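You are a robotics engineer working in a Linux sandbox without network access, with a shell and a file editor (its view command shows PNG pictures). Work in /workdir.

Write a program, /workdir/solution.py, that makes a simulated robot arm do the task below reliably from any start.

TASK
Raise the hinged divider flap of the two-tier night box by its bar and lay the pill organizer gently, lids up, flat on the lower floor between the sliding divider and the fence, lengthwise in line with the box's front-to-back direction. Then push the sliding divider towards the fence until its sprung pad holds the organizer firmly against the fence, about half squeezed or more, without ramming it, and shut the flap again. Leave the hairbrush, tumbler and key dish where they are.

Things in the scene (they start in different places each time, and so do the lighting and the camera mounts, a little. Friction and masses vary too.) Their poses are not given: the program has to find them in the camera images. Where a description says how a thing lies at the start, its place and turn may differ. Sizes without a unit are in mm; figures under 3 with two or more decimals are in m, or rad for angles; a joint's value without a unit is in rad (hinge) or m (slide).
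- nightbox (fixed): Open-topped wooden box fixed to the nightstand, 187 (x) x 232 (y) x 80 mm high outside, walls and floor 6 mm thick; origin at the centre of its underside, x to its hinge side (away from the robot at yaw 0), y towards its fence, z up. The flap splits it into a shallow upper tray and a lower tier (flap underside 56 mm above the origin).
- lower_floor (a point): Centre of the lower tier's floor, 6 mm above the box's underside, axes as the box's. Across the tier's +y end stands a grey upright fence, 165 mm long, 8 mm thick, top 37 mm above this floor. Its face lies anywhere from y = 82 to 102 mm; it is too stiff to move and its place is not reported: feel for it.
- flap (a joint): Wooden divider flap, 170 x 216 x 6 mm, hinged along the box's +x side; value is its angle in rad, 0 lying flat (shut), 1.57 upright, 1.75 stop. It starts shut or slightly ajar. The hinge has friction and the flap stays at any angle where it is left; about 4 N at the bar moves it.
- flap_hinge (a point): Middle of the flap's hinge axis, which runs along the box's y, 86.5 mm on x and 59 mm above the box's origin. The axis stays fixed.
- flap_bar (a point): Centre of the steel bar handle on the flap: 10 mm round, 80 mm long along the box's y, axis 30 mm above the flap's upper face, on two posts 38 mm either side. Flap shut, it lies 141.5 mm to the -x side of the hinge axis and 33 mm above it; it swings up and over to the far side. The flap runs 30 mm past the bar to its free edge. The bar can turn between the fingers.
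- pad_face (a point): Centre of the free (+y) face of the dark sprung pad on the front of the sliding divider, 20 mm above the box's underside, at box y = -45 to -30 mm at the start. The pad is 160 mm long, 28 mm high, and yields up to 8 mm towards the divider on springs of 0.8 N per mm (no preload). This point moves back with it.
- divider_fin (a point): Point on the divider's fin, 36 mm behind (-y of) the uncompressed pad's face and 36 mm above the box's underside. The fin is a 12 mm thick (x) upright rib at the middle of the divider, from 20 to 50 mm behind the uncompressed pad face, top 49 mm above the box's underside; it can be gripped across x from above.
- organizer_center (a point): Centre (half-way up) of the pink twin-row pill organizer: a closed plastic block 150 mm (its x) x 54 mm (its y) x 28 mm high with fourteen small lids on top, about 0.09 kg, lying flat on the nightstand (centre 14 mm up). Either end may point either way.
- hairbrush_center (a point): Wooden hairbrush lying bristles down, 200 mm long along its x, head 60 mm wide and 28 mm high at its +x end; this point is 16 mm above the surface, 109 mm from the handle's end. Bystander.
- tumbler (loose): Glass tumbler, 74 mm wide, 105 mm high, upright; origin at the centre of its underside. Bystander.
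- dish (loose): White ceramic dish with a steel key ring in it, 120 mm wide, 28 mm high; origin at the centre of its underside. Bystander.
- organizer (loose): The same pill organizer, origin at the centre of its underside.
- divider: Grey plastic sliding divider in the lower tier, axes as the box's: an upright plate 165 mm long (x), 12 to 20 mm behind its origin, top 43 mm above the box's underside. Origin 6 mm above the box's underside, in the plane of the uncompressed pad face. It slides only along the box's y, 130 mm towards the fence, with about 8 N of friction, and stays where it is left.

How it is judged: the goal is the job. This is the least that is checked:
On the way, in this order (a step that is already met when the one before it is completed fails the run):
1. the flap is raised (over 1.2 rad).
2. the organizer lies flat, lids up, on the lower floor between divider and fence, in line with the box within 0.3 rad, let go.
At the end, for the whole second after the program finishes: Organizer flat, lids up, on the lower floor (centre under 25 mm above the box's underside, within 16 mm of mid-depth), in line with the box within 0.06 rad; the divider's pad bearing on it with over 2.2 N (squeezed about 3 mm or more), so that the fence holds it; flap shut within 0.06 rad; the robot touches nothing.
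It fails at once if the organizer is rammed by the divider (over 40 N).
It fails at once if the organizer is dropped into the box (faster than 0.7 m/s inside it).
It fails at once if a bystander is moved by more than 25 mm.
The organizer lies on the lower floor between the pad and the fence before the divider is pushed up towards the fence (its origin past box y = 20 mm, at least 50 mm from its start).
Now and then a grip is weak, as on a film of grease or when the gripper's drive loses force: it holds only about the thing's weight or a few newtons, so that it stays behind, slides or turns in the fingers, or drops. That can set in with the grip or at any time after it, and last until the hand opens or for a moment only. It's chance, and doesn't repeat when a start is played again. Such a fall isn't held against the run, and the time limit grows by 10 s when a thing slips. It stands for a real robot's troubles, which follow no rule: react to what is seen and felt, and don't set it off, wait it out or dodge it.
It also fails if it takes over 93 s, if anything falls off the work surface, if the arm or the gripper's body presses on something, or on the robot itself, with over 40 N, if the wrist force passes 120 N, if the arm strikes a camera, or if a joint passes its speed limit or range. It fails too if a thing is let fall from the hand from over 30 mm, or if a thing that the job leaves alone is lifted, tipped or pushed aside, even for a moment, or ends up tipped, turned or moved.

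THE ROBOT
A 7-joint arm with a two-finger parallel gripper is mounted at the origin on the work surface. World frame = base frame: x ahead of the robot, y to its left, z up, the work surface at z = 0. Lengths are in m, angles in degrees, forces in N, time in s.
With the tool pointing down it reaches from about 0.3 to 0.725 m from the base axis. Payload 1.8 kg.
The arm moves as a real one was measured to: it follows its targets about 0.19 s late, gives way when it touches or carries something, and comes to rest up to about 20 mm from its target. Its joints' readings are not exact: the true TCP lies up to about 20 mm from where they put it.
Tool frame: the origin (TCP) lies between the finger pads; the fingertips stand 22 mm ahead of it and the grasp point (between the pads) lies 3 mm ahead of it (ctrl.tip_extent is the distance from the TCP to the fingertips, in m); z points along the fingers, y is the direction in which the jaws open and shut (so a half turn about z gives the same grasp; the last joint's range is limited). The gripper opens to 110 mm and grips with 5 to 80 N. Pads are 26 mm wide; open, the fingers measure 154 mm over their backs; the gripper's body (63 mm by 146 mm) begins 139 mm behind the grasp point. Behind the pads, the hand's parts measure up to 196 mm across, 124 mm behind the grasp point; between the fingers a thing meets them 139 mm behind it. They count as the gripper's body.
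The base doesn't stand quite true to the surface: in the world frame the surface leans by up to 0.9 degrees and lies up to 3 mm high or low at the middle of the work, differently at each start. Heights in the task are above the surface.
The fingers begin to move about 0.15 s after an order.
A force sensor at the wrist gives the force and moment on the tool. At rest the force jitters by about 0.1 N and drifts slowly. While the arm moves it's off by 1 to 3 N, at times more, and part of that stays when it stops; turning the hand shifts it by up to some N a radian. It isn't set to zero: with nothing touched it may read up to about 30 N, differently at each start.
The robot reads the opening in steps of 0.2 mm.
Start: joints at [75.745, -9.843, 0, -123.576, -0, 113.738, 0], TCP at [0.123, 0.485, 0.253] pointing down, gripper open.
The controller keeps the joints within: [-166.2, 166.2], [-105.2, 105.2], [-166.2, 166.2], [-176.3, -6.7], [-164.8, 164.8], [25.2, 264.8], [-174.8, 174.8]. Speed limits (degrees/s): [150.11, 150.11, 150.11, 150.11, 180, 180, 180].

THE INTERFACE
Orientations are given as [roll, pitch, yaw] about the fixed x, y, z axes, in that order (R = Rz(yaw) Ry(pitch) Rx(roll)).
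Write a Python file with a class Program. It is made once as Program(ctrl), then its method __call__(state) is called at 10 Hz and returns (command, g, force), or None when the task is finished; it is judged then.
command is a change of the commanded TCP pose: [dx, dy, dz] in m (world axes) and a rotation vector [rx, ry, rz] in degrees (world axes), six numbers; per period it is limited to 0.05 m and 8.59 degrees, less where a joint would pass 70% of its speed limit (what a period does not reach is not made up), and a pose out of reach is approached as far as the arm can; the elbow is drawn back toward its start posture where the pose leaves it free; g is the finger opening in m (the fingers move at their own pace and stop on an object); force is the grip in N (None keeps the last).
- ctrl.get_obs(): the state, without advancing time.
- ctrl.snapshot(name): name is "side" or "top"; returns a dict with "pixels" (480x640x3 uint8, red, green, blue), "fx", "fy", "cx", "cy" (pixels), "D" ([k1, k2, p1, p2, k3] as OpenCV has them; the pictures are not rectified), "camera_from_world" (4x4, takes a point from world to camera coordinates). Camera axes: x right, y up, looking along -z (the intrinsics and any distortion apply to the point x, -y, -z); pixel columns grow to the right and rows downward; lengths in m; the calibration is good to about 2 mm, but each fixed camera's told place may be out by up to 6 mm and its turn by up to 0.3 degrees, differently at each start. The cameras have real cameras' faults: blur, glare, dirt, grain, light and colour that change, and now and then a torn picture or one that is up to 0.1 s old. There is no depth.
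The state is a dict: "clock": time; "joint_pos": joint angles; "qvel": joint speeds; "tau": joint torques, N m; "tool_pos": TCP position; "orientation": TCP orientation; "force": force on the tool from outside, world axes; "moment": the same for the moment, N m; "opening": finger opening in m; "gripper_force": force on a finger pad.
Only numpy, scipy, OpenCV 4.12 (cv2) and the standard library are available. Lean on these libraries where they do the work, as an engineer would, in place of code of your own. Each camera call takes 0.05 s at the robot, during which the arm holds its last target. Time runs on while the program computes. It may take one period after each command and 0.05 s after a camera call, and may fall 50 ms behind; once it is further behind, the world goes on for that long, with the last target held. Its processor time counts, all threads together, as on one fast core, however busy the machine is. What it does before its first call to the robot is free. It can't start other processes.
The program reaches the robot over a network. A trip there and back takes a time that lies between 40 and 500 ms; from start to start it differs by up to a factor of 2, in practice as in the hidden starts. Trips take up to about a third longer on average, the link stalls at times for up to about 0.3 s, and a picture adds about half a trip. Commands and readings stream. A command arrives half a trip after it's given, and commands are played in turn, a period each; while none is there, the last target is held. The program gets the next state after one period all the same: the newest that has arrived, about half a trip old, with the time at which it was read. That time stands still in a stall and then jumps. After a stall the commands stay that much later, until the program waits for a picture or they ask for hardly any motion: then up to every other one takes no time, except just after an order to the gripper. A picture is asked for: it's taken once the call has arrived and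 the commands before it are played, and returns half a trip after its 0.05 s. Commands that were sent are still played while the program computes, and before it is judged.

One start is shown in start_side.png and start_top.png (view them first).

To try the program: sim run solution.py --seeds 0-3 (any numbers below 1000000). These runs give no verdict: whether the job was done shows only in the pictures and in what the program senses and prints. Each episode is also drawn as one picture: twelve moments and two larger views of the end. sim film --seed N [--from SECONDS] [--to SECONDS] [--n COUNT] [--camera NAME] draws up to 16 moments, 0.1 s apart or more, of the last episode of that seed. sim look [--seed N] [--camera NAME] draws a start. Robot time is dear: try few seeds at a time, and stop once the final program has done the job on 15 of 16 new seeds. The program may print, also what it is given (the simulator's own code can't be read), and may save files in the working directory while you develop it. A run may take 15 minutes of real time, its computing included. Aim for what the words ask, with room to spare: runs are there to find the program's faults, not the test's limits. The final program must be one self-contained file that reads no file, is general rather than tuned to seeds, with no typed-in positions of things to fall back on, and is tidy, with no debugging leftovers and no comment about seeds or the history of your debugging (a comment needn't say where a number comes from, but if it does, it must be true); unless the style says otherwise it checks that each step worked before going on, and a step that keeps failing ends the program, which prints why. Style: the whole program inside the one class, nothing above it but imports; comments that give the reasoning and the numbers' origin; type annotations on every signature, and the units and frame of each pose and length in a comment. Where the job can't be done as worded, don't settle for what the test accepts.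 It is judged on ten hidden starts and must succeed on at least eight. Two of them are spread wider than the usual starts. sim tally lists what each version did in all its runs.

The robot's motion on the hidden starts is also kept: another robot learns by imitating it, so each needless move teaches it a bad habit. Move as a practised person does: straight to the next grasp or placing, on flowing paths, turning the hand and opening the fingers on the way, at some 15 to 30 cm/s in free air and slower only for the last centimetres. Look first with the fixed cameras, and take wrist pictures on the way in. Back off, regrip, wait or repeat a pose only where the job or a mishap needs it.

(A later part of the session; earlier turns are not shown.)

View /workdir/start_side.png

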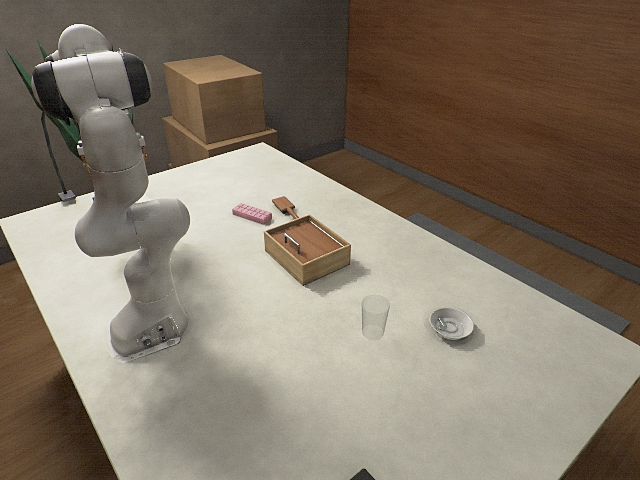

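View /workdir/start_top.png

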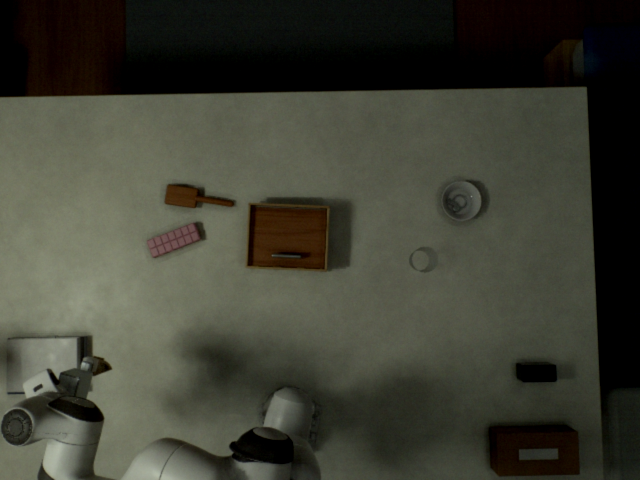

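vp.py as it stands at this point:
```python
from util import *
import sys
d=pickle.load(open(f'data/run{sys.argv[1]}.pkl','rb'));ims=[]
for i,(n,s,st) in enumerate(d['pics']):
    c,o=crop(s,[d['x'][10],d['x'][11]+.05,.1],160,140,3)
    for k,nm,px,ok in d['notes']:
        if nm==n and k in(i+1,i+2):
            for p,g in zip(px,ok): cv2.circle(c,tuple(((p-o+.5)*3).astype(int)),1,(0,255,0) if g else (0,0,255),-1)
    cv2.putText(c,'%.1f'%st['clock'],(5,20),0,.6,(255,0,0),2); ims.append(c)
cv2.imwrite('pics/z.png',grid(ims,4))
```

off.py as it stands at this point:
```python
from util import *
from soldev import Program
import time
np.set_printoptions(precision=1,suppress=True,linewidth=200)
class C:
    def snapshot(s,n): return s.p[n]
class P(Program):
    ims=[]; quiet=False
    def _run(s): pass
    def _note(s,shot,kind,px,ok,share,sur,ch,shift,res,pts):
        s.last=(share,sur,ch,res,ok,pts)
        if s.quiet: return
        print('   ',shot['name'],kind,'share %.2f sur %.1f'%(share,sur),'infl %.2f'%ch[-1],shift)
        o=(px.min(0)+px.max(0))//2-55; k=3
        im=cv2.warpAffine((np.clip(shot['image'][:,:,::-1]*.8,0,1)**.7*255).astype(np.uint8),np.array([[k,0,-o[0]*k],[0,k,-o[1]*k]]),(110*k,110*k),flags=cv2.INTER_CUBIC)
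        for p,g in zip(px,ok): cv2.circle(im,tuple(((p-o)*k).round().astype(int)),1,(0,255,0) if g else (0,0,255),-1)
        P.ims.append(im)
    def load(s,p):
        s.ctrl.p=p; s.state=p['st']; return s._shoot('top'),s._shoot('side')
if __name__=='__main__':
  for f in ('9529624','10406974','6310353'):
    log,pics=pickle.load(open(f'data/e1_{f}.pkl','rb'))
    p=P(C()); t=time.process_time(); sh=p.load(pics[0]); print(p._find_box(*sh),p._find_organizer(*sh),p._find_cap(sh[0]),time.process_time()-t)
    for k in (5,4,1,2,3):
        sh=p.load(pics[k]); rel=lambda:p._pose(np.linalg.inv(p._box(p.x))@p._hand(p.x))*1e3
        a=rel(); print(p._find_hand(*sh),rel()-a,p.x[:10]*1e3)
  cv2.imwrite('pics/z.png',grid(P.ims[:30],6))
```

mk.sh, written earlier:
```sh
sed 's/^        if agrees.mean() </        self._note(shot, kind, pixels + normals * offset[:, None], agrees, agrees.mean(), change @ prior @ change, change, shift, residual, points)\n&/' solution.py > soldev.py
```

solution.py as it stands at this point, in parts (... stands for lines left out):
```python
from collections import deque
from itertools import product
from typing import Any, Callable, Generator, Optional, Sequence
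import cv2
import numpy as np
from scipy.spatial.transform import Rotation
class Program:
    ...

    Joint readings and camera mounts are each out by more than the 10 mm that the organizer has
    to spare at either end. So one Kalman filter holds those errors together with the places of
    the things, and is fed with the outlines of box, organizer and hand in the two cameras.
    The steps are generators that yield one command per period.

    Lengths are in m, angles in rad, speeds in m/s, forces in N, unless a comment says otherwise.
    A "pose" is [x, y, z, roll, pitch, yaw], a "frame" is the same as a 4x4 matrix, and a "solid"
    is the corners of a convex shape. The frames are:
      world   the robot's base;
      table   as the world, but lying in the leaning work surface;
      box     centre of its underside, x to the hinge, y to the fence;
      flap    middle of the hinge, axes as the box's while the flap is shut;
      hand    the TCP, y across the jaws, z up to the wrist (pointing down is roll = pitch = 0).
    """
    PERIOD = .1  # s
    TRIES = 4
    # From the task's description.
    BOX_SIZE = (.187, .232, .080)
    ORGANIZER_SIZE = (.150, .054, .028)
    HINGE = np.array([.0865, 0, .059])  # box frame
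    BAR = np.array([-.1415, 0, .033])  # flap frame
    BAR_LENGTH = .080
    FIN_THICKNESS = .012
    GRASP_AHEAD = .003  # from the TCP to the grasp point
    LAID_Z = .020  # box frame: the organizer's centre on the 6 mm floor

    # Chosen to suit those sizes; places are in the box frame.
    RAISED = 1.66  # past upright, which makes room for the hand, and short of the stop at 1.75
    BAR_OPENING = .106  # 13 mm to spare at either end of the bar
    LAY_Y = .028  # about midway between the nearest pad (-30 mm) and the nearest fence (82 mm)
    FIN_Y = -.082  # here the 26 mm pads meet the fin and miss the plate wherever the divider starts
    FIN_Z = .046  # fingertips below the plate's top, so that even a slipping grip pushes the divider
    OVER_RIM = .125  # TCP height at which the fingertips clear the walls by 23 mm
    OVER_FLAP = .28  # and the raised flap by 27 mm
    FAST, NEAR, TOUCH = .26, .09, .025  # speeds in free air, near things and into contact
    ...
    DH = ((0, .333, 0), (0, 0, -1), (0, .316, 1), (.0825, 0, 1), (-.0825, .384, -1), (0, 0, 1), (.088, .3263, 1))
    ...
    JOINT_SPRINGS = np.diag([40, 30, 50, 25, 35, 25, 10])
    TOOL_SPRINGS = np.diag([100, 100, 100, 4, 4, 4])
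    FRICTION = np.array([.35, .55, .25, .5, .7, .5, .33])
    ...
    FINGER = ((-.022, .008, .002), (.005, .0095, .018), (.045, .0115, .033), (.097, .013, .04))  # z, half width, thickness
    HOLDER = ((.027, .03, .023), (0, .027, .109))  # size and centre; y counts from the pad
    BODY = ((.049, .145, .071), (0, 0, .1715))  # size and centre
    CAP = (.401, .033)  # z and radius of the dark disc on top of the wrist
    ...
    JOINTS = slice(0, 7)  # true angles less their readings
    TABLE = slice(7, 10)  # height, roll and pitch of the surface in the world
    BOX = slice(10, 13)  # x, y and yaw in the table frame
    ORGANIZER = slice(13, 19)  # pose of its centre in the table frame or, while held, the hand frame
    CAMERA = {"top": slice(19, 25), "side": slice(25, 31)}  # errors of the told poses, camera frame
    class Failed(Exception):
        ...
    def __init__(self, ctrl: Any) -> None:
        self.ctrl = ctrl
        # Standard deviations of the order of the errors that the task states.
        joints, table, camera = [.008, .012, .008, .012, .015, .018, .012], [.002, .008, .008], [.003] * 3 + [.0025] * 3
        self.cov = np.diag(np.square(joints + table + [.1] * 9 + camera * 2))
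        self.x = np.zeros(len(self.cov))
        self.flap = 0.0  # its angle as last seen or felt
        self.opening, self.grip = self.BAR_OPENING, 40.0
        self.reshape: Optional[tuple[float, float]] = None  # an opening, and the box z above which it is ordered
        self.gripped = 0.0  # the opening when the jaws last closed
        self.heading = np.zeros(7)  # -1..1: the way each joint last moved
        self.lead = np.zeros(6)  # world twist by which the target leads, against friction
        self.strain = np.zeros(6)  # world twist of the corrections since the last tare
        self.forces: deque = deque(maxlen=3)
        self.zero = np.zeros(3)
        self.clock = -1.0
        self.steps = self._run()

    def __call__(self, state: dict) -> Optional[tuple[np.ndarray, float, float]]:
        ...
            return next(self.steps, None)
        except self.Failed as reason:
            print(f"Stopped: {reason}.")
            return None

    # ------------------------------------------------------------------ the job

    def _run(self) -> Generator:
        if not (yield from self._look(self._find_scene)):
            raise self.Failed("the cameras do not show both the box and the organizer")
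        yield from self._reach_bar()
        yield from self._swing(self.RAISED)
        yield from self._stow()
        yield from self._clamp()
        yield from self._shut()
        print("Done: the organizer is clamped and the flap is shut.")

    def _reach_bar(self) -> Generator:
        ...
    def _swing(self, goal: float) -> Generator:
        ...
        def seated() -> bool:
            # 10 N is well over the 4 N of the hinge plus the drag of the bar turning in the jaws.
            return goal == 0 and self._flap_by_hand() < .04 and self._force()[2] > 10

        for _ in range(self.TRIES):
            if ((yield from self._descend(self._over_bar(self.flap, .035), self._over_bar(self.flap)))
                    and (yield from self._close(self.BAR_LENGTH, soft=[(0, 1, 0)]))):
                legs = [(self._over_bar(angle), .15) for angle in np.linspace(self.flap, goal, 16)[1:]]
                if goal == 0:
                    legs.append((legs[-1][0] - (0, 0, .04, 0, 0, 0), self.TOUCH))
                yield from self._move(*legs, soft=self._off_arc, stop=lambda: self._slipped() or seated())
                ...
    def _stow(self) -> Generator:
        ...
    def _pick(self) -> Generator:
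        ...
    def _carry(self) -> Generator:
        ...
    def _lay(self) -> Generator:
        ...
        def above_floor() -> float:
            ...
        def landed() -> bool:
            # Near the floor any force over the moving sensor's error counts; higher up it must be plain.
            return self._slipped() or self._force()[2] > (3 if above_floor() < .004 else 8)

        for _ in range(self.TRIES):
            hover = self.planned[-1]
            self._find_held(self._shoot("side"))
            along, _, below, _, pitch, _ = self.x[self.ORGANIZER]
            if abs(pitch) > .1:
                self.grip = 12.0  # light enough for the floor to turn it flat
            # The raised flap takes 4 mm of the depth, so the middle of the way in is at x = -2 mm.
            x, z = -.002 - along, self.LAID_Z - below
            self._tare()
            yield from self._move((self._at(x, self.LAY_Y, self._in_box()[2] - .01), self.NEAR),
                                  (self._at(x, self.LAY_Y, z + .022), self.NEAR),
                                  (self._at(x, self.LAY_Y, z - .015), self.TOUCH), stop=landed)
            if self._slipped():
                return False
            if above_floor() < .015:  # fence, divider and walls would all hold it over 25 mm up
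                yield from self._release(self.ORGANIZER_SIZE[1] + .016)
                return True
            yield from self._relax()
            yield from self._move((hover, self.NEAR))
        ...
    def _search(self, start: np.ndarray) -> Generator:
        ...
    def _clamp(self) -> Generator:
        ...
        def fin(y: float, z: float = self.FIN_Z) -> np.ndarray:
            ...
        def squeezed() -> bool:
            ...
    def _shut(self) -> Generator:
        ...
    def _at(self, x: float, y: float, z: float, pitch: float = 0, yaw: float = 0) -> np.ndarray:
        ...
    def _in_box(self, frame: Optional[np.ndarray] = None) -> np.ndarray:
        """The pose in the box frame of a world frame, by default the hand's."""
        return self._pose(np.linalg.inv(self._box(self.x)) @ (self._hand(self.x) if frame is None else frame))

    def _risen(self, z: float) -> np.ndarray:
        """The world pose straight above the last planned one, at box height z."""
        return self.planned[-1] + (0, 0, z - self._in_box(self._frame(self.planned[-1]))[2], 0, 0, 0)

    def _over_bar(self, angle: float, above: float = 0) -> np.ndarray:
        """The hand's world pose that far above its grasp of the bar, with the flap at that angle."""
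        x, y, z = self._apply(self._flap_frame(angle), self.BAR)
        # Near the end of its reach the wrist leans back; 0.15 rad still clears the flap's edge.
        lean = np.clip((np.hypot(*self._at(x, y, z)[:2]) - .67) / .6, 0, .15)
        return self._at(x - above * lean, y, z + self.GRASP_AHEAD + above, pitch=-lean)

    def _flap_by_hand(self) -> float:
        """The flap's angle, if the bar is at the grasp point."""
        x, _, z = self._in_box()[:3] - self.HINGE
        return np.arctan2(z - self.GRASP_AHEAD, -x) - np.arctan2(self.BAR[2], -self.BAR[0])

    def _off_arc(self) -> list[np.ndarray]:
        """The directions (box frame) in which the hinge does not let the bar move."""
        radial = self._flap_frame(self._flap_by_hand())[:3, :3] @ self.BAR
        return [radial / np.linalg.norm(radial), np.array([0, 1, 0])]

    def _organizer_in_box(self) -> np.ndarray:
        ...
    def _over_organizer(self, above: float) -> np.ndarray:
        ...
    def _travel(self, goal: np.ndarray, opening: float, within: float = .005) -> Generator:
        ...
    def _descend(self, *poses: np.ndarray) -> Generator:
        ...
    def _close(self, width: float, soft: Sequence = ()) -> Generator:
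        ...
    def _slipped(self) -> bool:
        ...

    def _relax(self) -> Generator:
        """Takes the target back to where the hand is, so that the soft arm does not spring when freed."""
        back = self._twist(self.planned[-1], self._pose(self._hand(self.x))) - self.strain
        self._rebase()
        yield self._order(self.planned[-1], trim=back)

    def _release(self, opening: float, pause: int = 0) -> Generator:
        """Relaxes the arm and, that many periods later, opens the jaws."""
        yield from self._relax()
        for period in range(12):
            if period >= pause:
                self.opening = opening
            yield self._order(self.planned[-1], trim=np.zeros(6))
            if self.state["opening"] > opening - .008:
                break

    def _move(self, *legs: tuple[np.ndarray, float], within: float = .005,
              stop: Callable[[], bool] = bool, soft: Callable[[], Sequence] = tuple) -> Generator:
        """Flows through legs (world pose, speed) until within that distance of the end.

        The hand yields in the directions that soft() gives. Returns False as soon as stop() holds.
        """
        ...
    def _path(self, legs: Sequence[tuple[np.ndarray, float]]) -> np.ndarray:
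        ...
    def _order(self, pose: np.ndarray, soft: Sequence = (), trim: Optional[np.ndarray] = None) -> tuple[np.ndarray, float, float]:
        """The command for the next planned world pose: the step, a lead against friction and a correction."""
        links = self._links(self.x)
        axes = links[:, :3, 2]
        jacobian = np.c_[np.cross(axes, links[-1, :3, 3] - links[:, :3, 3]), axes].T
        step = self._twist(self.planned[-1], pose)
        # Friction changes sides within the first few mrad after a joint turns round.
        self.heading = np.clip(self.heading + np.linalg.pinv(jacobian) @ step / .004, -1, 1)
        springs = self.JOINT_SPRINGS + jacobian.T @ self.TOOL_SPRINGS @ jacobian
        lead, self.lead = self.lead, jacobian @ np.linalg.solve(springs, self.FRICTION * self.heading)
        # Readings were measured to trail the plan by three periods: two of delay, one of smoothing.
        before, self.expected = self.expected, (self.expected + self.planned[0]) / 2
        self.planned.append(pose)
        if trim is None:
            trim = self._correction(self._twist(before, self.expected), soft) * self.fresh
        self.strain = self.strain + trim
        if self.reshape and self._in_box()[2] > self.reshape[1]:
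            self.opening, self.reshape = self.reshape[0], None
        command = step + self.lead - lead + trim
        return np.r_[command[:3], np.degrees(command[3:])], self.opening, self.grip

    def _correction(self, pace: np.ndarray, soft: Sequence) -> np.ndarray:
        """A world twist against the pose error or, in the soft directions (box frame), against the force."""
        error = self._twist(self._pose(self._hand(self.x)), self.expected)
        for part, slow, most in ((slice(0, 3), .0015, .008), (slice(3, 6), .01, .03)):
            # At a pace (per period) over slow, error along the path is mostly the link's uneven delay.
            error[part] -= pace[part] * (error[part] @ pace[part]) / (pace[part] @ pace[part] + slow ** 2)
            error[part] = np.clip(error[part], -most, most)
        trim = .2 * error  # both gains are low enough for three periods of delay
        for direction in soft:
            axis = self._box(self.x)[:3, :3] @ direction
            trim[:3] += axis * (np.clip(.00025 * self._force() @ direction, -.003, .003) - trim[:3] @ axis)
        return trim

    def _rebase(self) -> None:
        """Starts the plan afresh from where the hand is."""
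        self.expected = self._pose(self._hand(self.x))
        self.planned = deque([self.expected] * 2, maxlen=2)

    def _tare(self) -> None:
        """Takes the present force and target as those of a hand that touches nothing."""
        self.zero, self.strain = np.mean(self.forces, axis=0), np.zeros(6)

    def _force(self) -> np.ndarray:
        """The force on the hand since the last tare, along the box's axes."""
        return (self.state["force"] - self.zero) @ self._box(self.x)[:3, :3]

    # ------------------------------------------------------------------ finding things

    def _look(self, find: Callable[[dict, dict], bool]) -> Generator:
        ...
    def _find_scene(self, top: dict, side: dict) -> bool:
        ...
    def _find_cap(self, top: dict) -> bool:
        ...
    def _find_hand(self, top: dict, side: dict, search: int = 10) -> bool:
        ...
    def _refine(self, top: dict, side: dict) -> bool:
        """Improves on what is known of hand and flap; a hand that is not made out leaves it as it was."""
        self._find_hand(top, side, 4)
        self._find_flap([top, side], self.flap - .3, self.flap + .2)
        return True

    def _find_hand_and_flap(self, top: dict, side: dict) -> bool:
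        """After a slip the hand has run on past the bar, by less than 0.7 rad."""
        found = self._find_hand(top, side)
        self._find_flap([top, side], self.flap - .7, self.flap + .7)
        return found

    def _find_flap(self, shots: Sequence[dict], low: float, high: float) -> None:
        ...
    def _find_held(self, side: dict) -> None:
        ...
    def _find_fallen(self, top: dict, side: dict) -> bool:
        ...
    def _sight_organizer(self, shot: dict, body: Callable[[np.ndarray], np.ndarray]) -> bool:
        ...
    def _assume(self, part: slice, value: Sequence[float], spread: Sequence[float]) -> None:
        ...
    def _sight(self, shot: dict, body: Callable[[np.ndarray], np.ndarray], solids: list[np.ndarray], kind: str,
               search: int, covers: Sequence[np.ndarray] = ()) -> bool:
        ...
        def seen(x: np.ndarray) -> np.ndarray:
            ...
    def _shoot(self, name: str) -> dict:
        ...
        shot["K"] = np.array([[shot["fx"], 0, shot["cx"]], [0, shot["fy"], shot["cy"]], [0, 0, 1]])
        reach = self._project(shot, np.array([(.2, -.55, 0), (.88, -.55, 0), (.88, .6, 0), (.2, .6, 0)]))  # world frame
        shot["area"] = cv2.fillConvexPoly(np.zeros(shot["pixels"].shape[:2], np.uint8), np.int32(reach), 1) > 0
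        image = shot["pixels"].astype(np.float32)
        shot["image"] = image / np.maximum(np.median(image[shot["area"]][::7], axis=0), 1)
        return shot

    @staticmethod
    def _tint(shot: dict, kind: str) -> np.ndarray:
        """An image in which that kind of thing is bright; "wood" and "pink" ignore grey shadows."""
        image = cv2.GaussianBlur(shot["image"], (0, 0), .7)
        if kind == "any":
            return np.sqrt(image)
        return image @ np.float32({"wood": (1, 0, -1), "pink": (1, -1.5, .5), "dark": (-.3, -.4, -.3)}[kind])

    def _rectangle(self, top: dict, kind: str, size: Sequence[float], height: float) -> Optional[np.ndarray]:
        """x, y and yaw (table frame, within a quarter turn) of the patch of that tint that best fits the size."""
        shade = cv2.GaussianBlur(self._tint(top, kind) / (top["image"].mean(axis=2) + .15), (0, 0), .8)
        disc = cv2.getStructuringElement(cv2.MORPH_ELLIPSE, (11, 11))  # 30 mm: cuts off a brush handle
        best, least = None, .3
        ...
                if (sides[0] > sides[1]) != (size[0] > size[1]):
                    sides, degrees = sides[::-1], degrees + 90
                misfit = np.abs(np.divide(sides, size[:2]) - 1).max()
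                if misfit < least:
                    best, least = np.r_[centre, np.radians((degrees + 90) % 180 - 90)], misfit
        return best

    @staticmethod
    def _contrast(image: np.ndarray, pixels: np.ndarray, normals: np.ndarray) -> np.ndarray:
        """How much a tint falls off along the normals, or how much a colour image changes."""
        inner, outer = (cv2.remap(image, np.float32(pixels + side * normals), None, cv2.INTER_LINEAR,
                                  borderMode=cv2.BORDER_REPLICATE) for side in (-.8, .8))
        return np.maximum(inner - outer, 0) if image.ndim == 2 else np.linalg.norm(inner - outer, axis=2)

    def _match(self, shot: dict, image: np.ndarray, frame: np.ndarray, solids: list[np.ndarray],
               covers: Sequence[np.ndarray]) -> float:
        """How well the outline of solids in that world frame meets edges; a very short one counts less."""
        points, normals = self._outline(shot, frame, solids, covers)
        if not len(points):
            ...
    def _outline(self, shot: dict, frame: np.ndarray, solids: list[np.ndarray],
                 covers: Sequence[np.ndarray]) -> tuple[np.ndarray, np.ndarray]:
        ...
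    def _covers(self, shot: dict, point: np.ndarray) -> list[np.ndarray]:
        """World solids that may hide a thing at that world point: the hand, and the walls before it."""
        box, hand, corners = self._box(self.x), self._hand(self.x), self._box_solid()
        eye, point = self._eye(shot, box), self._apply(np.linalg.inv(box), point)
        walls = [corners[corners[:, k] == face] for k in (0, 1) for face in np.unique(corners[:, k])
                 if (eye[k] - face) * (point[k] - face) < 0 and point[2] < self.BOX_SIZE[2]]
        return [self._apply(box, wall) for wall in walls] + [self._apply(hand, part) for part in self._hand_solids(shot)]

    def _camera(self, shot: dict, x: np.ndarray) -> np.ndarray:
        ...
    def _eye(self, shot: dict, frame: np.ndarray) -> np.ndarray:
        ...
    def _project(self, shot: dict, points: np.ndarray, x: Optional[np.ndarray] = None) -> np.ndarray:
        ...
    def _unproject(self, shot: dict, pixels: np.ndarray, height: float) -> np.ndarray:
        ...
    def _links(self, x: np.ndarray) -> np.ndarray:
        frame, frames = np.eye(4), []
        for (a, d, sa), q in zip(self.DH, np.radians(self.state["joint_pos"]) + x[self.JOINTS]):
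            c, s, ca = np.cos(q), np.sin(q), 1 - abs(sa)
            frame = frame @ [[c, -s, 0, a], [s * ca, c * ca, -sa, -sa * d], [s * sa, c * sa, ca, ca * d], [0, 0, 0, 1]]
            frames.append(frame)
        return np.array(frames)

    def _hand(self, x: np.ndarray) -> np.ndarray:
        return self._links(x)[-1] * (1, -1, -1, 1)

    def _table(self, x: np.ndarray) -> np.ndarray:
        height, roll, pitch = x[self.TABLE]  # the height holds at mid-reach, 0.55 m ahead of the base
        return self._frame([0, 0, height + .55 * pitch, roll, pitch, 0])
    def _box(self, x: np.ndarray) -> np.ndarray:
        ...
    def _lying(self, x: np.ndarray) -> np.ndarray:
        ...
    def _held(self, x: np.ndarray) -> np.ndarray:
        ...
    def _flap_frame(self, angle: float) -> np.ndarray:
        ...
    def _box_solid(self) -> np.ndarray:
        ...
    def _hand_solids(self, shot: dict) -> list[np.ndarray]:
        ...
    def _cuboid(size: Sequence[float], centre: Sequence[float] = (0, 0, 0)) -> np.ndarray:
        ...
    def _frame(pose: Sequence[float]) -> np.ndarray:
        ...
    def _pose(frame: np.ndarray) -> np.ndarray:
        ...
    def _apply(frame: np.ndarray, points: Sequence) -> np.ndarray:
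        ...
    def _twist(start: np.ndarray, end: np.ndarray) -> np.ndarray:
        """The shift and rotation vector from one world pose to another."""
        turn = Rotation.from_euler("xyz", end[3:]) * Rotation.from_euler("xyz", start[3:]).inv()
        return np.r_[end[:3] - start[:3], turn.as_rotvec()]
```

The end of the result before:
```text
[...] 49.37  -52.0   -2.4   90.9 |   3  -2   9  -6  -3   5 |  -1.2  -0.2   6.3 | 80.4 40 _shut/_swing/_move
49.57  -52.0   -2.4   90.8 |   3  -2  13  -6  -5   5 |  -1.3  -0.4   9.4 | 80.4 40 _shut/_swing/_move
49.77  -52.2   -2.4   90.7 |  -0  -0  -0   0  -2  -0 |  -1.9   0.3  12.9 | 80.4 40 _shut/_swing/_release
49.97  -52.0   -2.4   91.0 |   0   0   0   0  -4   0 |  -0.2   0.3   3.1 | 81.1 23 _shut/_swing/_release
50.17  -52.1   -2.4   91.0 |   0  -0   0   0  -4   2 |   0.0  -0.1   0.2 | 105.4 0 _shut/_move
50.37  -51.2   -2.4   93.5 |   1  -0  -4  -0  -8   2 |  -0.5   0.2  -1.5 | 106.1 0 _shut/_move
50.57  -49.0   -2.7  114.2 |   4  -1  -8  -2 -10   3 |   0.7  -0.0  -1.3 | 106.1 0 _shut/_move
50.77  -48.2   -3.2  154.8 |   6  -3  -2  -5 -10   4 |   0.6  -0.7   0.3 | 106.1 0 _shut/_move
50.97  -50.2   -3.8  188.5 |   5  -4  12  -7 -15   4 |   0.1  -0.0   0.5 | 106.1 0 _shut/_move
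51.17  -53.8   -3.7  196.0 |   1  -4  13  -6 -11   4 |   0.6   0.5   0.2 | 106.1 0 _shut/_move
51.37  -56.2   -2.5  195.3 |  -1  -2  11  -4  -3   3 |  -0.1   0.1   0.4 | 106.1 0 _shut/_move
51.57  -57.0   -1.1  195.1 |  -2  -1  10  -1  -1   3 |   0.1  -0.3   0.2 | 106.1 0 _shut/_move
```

```bash
cd /workdir; python3 vp.py 4
```

View /workdir/pics/z.png

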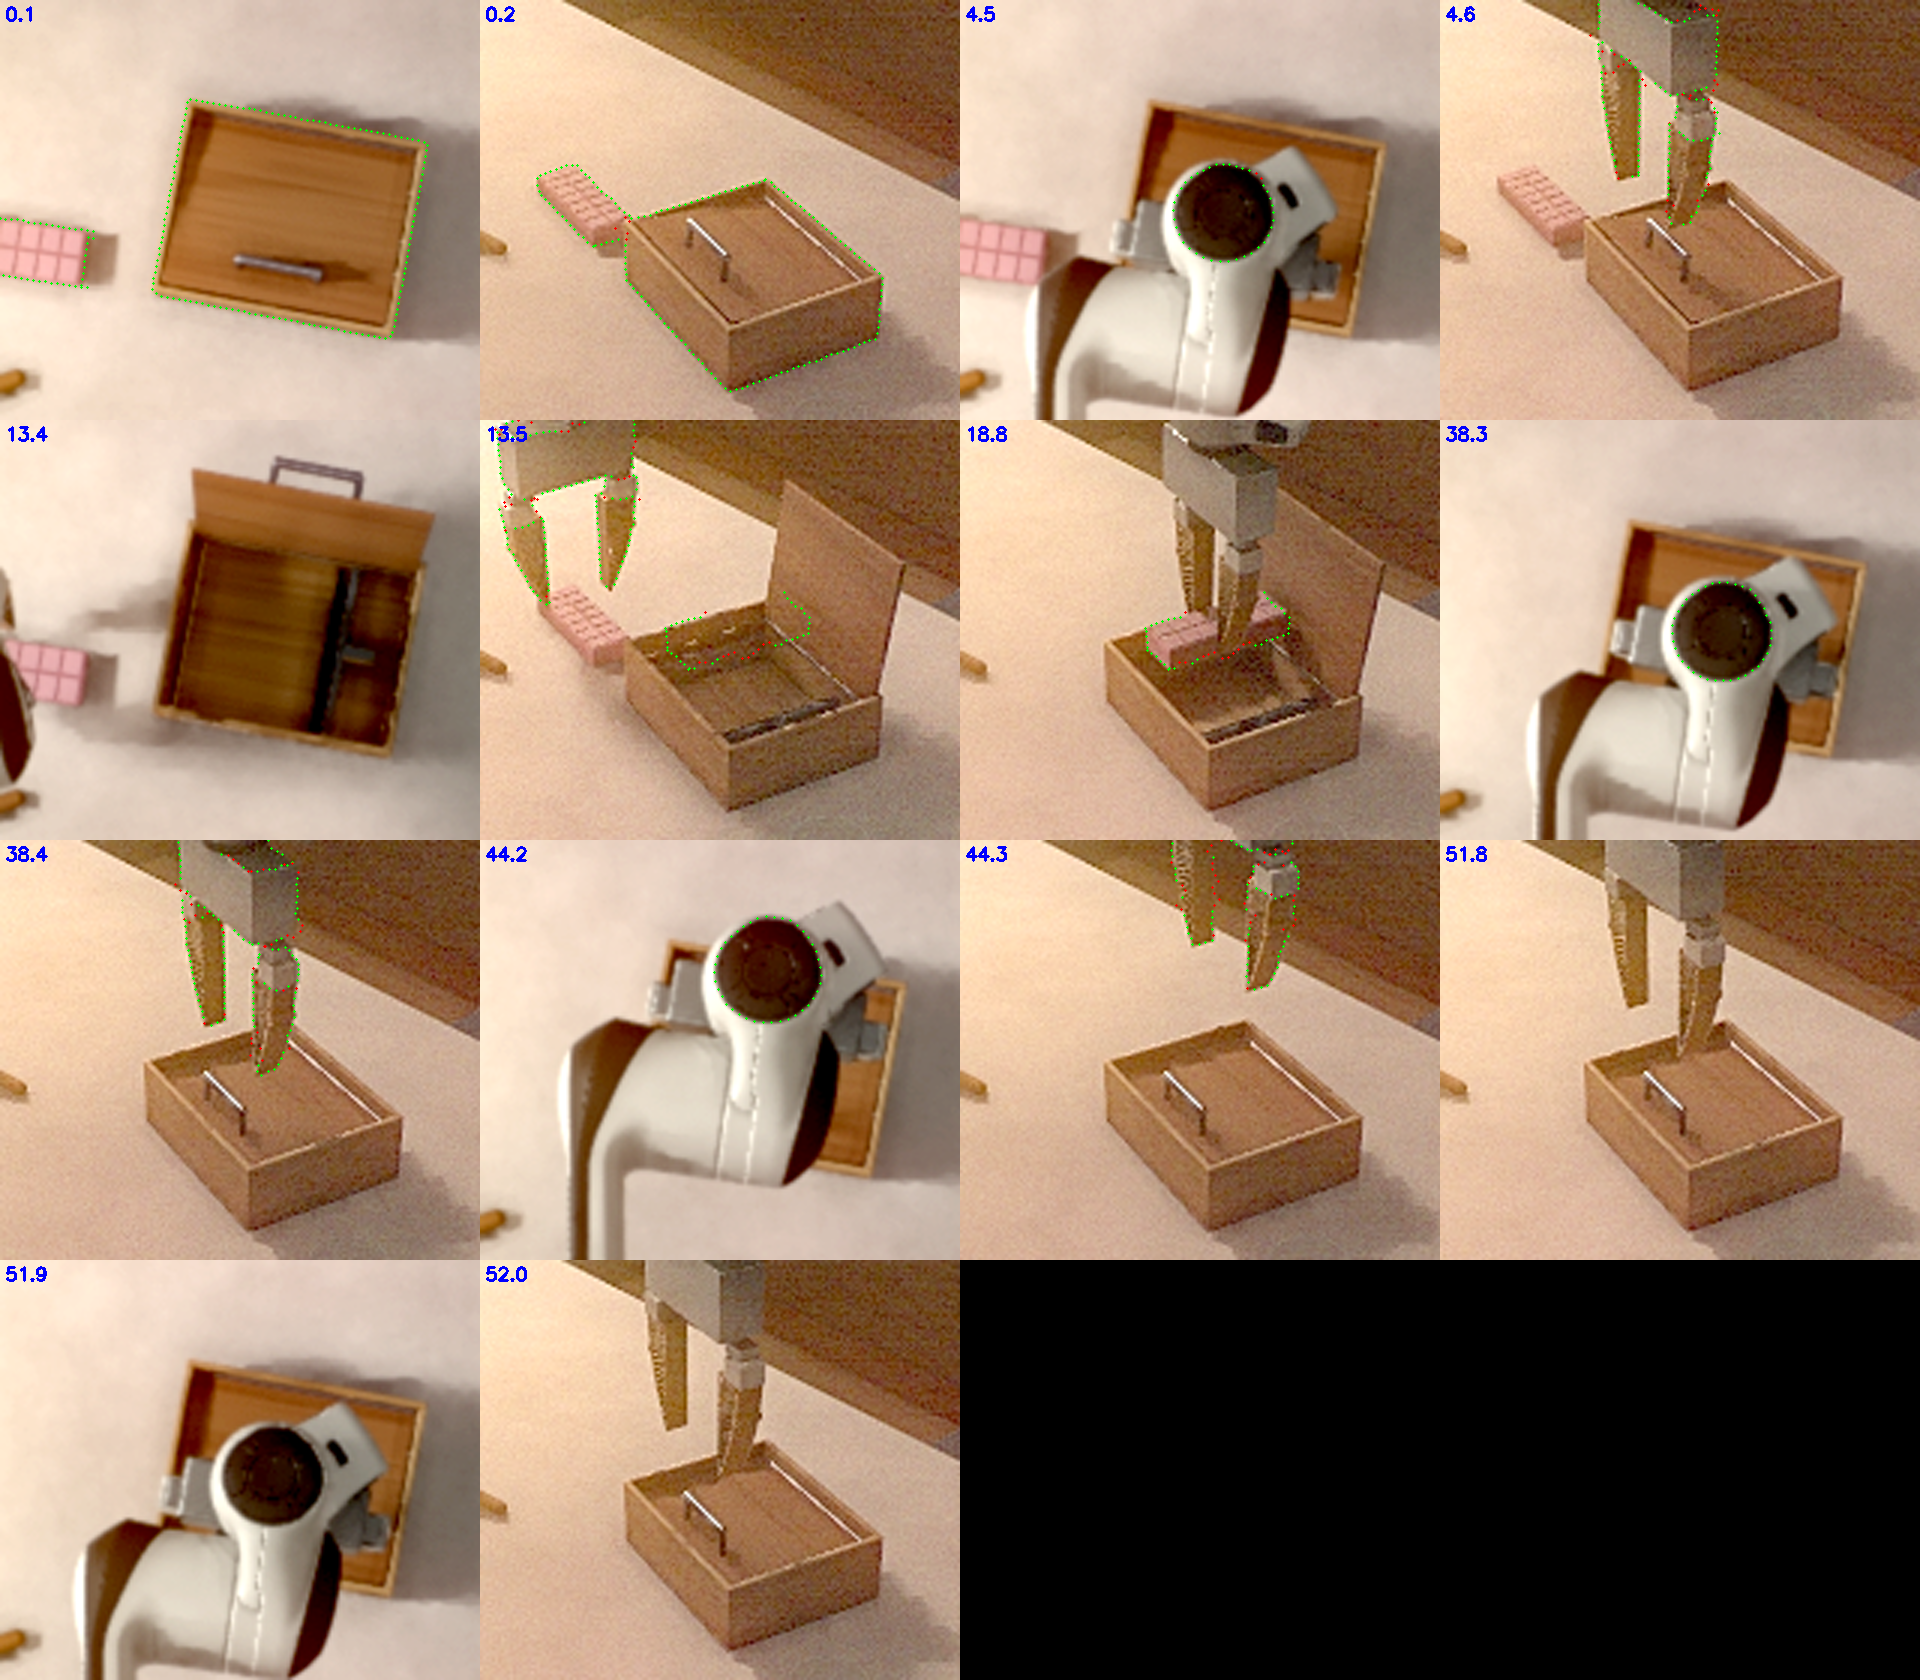

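```bash
cd /workdir; cat > ed.py <<'E'
import re
s=open('solution.py').read()
def sub(name,new):
    global s
    m=re.search(r'    def %s\(.*?(?=\n\n    (def |@|# ---)|\Z)'%name,s,re.S); s=s[:m.start()]+new.strip('\n')+s[m.end():]
def rep(a,b):
    global s
    assert s.count(a)==1,(a,s.count(a)); s=s.replace(a,b)
def save(): open('solution.py','w').write(s)
E
python3 - <<'E'
from ed import *
rep('''    GRASP_AHEAD = .003  # from the TCP to the grasp point
''','')
rep('''    BAR_OPENING = .106''','''    PIVOT = BAR - (0, 0, .010)  # the pads also press on the posts' tops, so the bar turns about this point
    PIVOT_TO_TCP = np.array([.003, 0, .011])  # keeps the bar on the pads at both ends of its swing
    BAR_OPENING = .106''')
rep('''        self.lead = np.zeros(6)  # world twist by which the target leads, against friction
        self.strain = np.zeros(6)  # world twist of the corrections since the last tare
''','''        self.trim = np.zeros(6)  # world twist of the corrections added to the plan
''')
rep('''    def _run(self) -> Generator:
''','''    def _run(self) -> Generator:
        self.target = self._pose(self._hand(self.x))  # the commanded pose, in the robot's own readings
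''')
sub('_over_bar','''
    def _over_bar(self, angle: float, above: float = 0) -> np.ndarray:
        """The hand's world pose that far above its grasp of the bar, with the flap at that angle."""
        x, y, z = self._apply(self._flap_frame(angle), self.PIVOT) + self.PIVOT_TO_TCP
        # Near the end of its reach the wrist leans back; 0.15 rad still clears the flap's edge.
        lean = np.clip((np.hypot(*self._at(x, y, z)[:2]) - .68) / .6, 0, .15)
        return self._at(x, y, z + above, pitch=-lean)
''')
sub('_flap_by_hand','''
    def _flap_by_hand(self) -> float:
        """The flap's angle, if the hand holds its bar."""
        x, _, z = self._in_box()[:3] - self.PIVOT_TO_TCP - self.HINGE
        return np.arctan2(z, -x) - np.arctan2(self.PIVOT[2], -self.PIVOT[0])
''')
rep("[:3, :3] @ self.BAR","[:3, :3] @ self.PIVOT")
sub('_relax','''
    def _relax(self) -> None:
        """Takes the target back to where the hand is, so that the soft arm does not spring when freed."""
        self._rebase()
        self.trim, self.heading = np.zeros(6), self.heading / 2
''')
sub('_release','''
    def _release(self, opening: float, pause: int = 0) -> Generator:
        """Relaxes the arm and, that many periods later, opens the jaws."""
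        self._relax()
        for period in range(12):
            if period >= pause:
                self.opening = opening
            yield self._order(self.planned[-1])
            if self.state["opening"] > opening - .008:
                break
''')
rep("            yield from self._relax()\n","            self._relax()\n")
sub('_order','''
    def _order(self, pose: np.ndarray, soft: Sequence = ()) -> tuple[np.ndarray, float, float]:
        """The command that brings the hand to the next planned world pose."""
        # Friction changes sides within the first few mrad after a joint turns round.
        turns = np.linalg.pinv(self._jacobian()) @ self._twist(self.planned[-1], pose)
        self.heading = np.clip(self.heading + turns / .004, -1, 1)
        # Readings were measured to trail the plan by three periods: two of delay, one of smoothing.
        before, self.expected = self.expected, (self.expected + self.planned[0]) / 2
        self.planned.append(pose)
        if self.fresh:
            self._correct(self._twist(before, self.expected), soft)
        if self.reshape and self._in_box()[2] > self.reshape[1]:
            self.opening, self.reshape = self.reshape[0], None
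        command = self._twist(self.target, self._shifted(pose, self._lead() + self.trim))
        # Stay within a period's limits (0.05 m, 0.15 rad), or the robot's target would part from this one.
        command /= max(1, np.linalg.norm(command[:3]) / .045, np.linalg.norm(command[3:]) / .149)
        self.target = self._shifted(self.target, command)
        return np.r_[command[:3], np.degrees(command[3:])], self.opening, self.grip

    def _lead(self) -> np.ndarray:
        """The world twist by which the target must differ from the true pose, for friction and joint errors."""
        jacobian = self._jacobian()
        springs = self.JOINT_SPRINGS + jacobian.T @ self.TOOL_SPRINGS @ jacobian
        return jacobian @ (np.linalg.solve(springs, self.FRICTION * self.heading) - self.x[self.JOINTS])
''')
sub('_correction','''
    def _correct(self, pace: np.ndarray, soft: Sequence) -> None:
        """Trims the target against the pose error or, in the soft directions (box frame), against the force."""
        error = self._twist(self._pose(self._hand(self.x)), self.expected)
        for part, slow, most in ((slice(0, 3), .0015, .008), (slice(3, 6), .01, .03)):
            # At a pace (per period) over slow, error along the path is mostly the link's uneven delay.
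            error[part] -= pace[part] * (error[part] @ pace[part]) / (pace[part] @ pace[part] + slow ** 2)
            error[part] = np.clip(error[part], -most, most)
        # The gains are low enough for three periods of delay. Errors made at speed say little
        # about the next resting place, so in free air they count less and fade over 80 mm.
        stride = np.linalg.norm(pace[:3]) + .1 * np.linalg.norm(pace[3:])
        change = .25 * error / (1 + (stride / .012) ** 2) - self.trim * (0 if len(soft) else stride / .08)
        for direction in soft:
            axis = self._box(self.x)[:3, :3] @ direction
            change[:3] += axis * (np.clip(.00025 * self._force() @ direction, -.003, .003) - change[:3] @ axis)
        self.trim = self.trim + change
''')
sub('_rebase','''
    def _rebase(self) -> None:
        """Starts the plan afresh from where the hand is now known to be, leaving the target as it is."""
        self.expected = self._pose(self._hand(self.x))
        self.planned = deque([self.expected] * 2, maxlen=2)
        self.trim = self._twist(self.expected, self.target) - self._lead()
''')
sub('_tare','''
    def _tare(self) -> None:
        """Takes the present force as that of a hand that touches nothing."""
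        self.zero = np.mean(self.forces, axis=0)
''')
rep('''    def _hand(self, x: np.ndarray)''','''    def _jacobian(self) -> np.ndarray:
        """Takes joint turns to the TCP's world twist."""
        links = self._links(self.x)
        axes = links[:, :3, 2]
        return np.c_[np.cross(axes, links[-1, :3, 3] - links[:, :3, 3]), axes].T

    def _hand(self, x: np.ndarray)''')
rep('''    @staticmethod
    def _twist(''','''    @staticmethod
    def _shifted(pose: np.ndarray, twist: np.ndarray) -> np.ndarray:
        turned = Rotation.from_rotvec(twist[3:]) * Rotation.from_euler("xyz", pose[3:])
        return np.r_[pose[:3] + twist[:3], turned.as_euler("xyz")]

    @staticmethod
    def _twist(''')
rep('''as a 4x4 matrix, and a "solid"
    is the corners of a convex shape. The frames are:''','''as a 4x4 matrix, a "twist" is
    a shift and a rotation vector, and a "solid" is the corners of a convex shape. The frames are:''')
rep('''        """The shift and rotation vector from one world pose to another."""
''','')
rep('''        return [self._apply(box, wall) for wall in walls] + [self._apply(hand, part) for part in self._hand_solids(shot)]''',
'''        parts = self._hand_solids(shot) + [self._cuboid((.24, .14, .12), (-.03, 0, .33))] * (shot["name"] == "top")
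        return [self._apply(box, wall) for wall in walls] + [self._apply(hand, part) for part in parts]''')
rep("the hand, and the walls before it","the walls before it, the hand and, from above, the wrist")
rep('"""World solids that may hide a thing at that world point:','"""World solids that may hide that world point:')
rep("by less than 0.7 rad","by less than 0.5 rad");rep("self.flap - .7, self.flap + .7","self.flap - .5, self.flap + .5")
rep("self.flap - .3, self.flap + .2","self.flap - .2, self.flap + .1")
rep("yield from self._move(*legs, soft=self._off_arc,","yield from self._move(*legs, within=.008, soft=self._off_arc,")
rep("RAISED = 1.66","RAISED = 1.68")
save()
E
bash mk.sh; cat > fl.py <<'E'
from off import *
import sys
def at(seed,t):
    d=pickle.load(open(f'data/run{seed}.pkl','rb'));pc=d['pics']
    i=min((i for i in range(len(pc)-1) if pc[i][0]=='top'),key=lambda i:abs(pc[i][2]['clock']-t))
    p=P(C());p.quiet=True;p.x=d['x'];p.cov=d['cov'];return p,p.load(dict(top=pc[i][1],side=pc[i+1][1],st=pc[i+1][2]))
if __name__=='__main__':
  for a in sys.argv[1:]:
    p,sh=at(a.split(':')[0],float(a.split(':')[1]));sc=[];m=p._match
    p._match=lambda *a:(sc.append(m(*a)),sc[-1])[1]
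    p._find_flap(sh,0,2);sc=np.reshape(sc,(2,-1));print(a,p.flap,sc.argmax(1)*.02)
    for r in sc: print(' '.join('%2d'%v for v in r.reshape(-1,2).max(1)*100))
E
python3 fl.py 4:38 4:44 4:13 4:4 0:42 0:35
```

```text
Traceback (most recent call last):
  File "/workdir/fl.py", line 9, in <module>
    p,sh=at(a.split(':')[0],float(a.split(':')[1]));sc=[];m=p._match
         ~~^^^^^^^^^^^^^^^^^^^^^^^^^^^^^^^^^^^^^^^^
  File "/workdir/fl.py", line 6, in at
    p=P(C());p.quiet=True;p.x=d['x'];p.cov=d['cov'];return p,p.load(dict(top=pc[i][1],side=pc[i+1][1],st=pc[i+1][2]))
                                                             ~~~~~~^^^^^^^^^^^^^^^^^^^^^^^^^^^^^^^^^^^^^^^^^^^^^^^^^^
  File "/workdir/off.py", line 19, in load
    s.ctrl.p=p; s.state=p['st']; return s._shoot('top'),s._shoot('side')
                                        ~~~~~~~~^^^^^^^
  File "/workdir/soldev.py", line 638, in _shoot
    self.state = self.ctrl.get_obs()
                 ^^^^^^^^^^^^^^^^^
AttributeError: 'C' object has no attribute 'get_obs'
```

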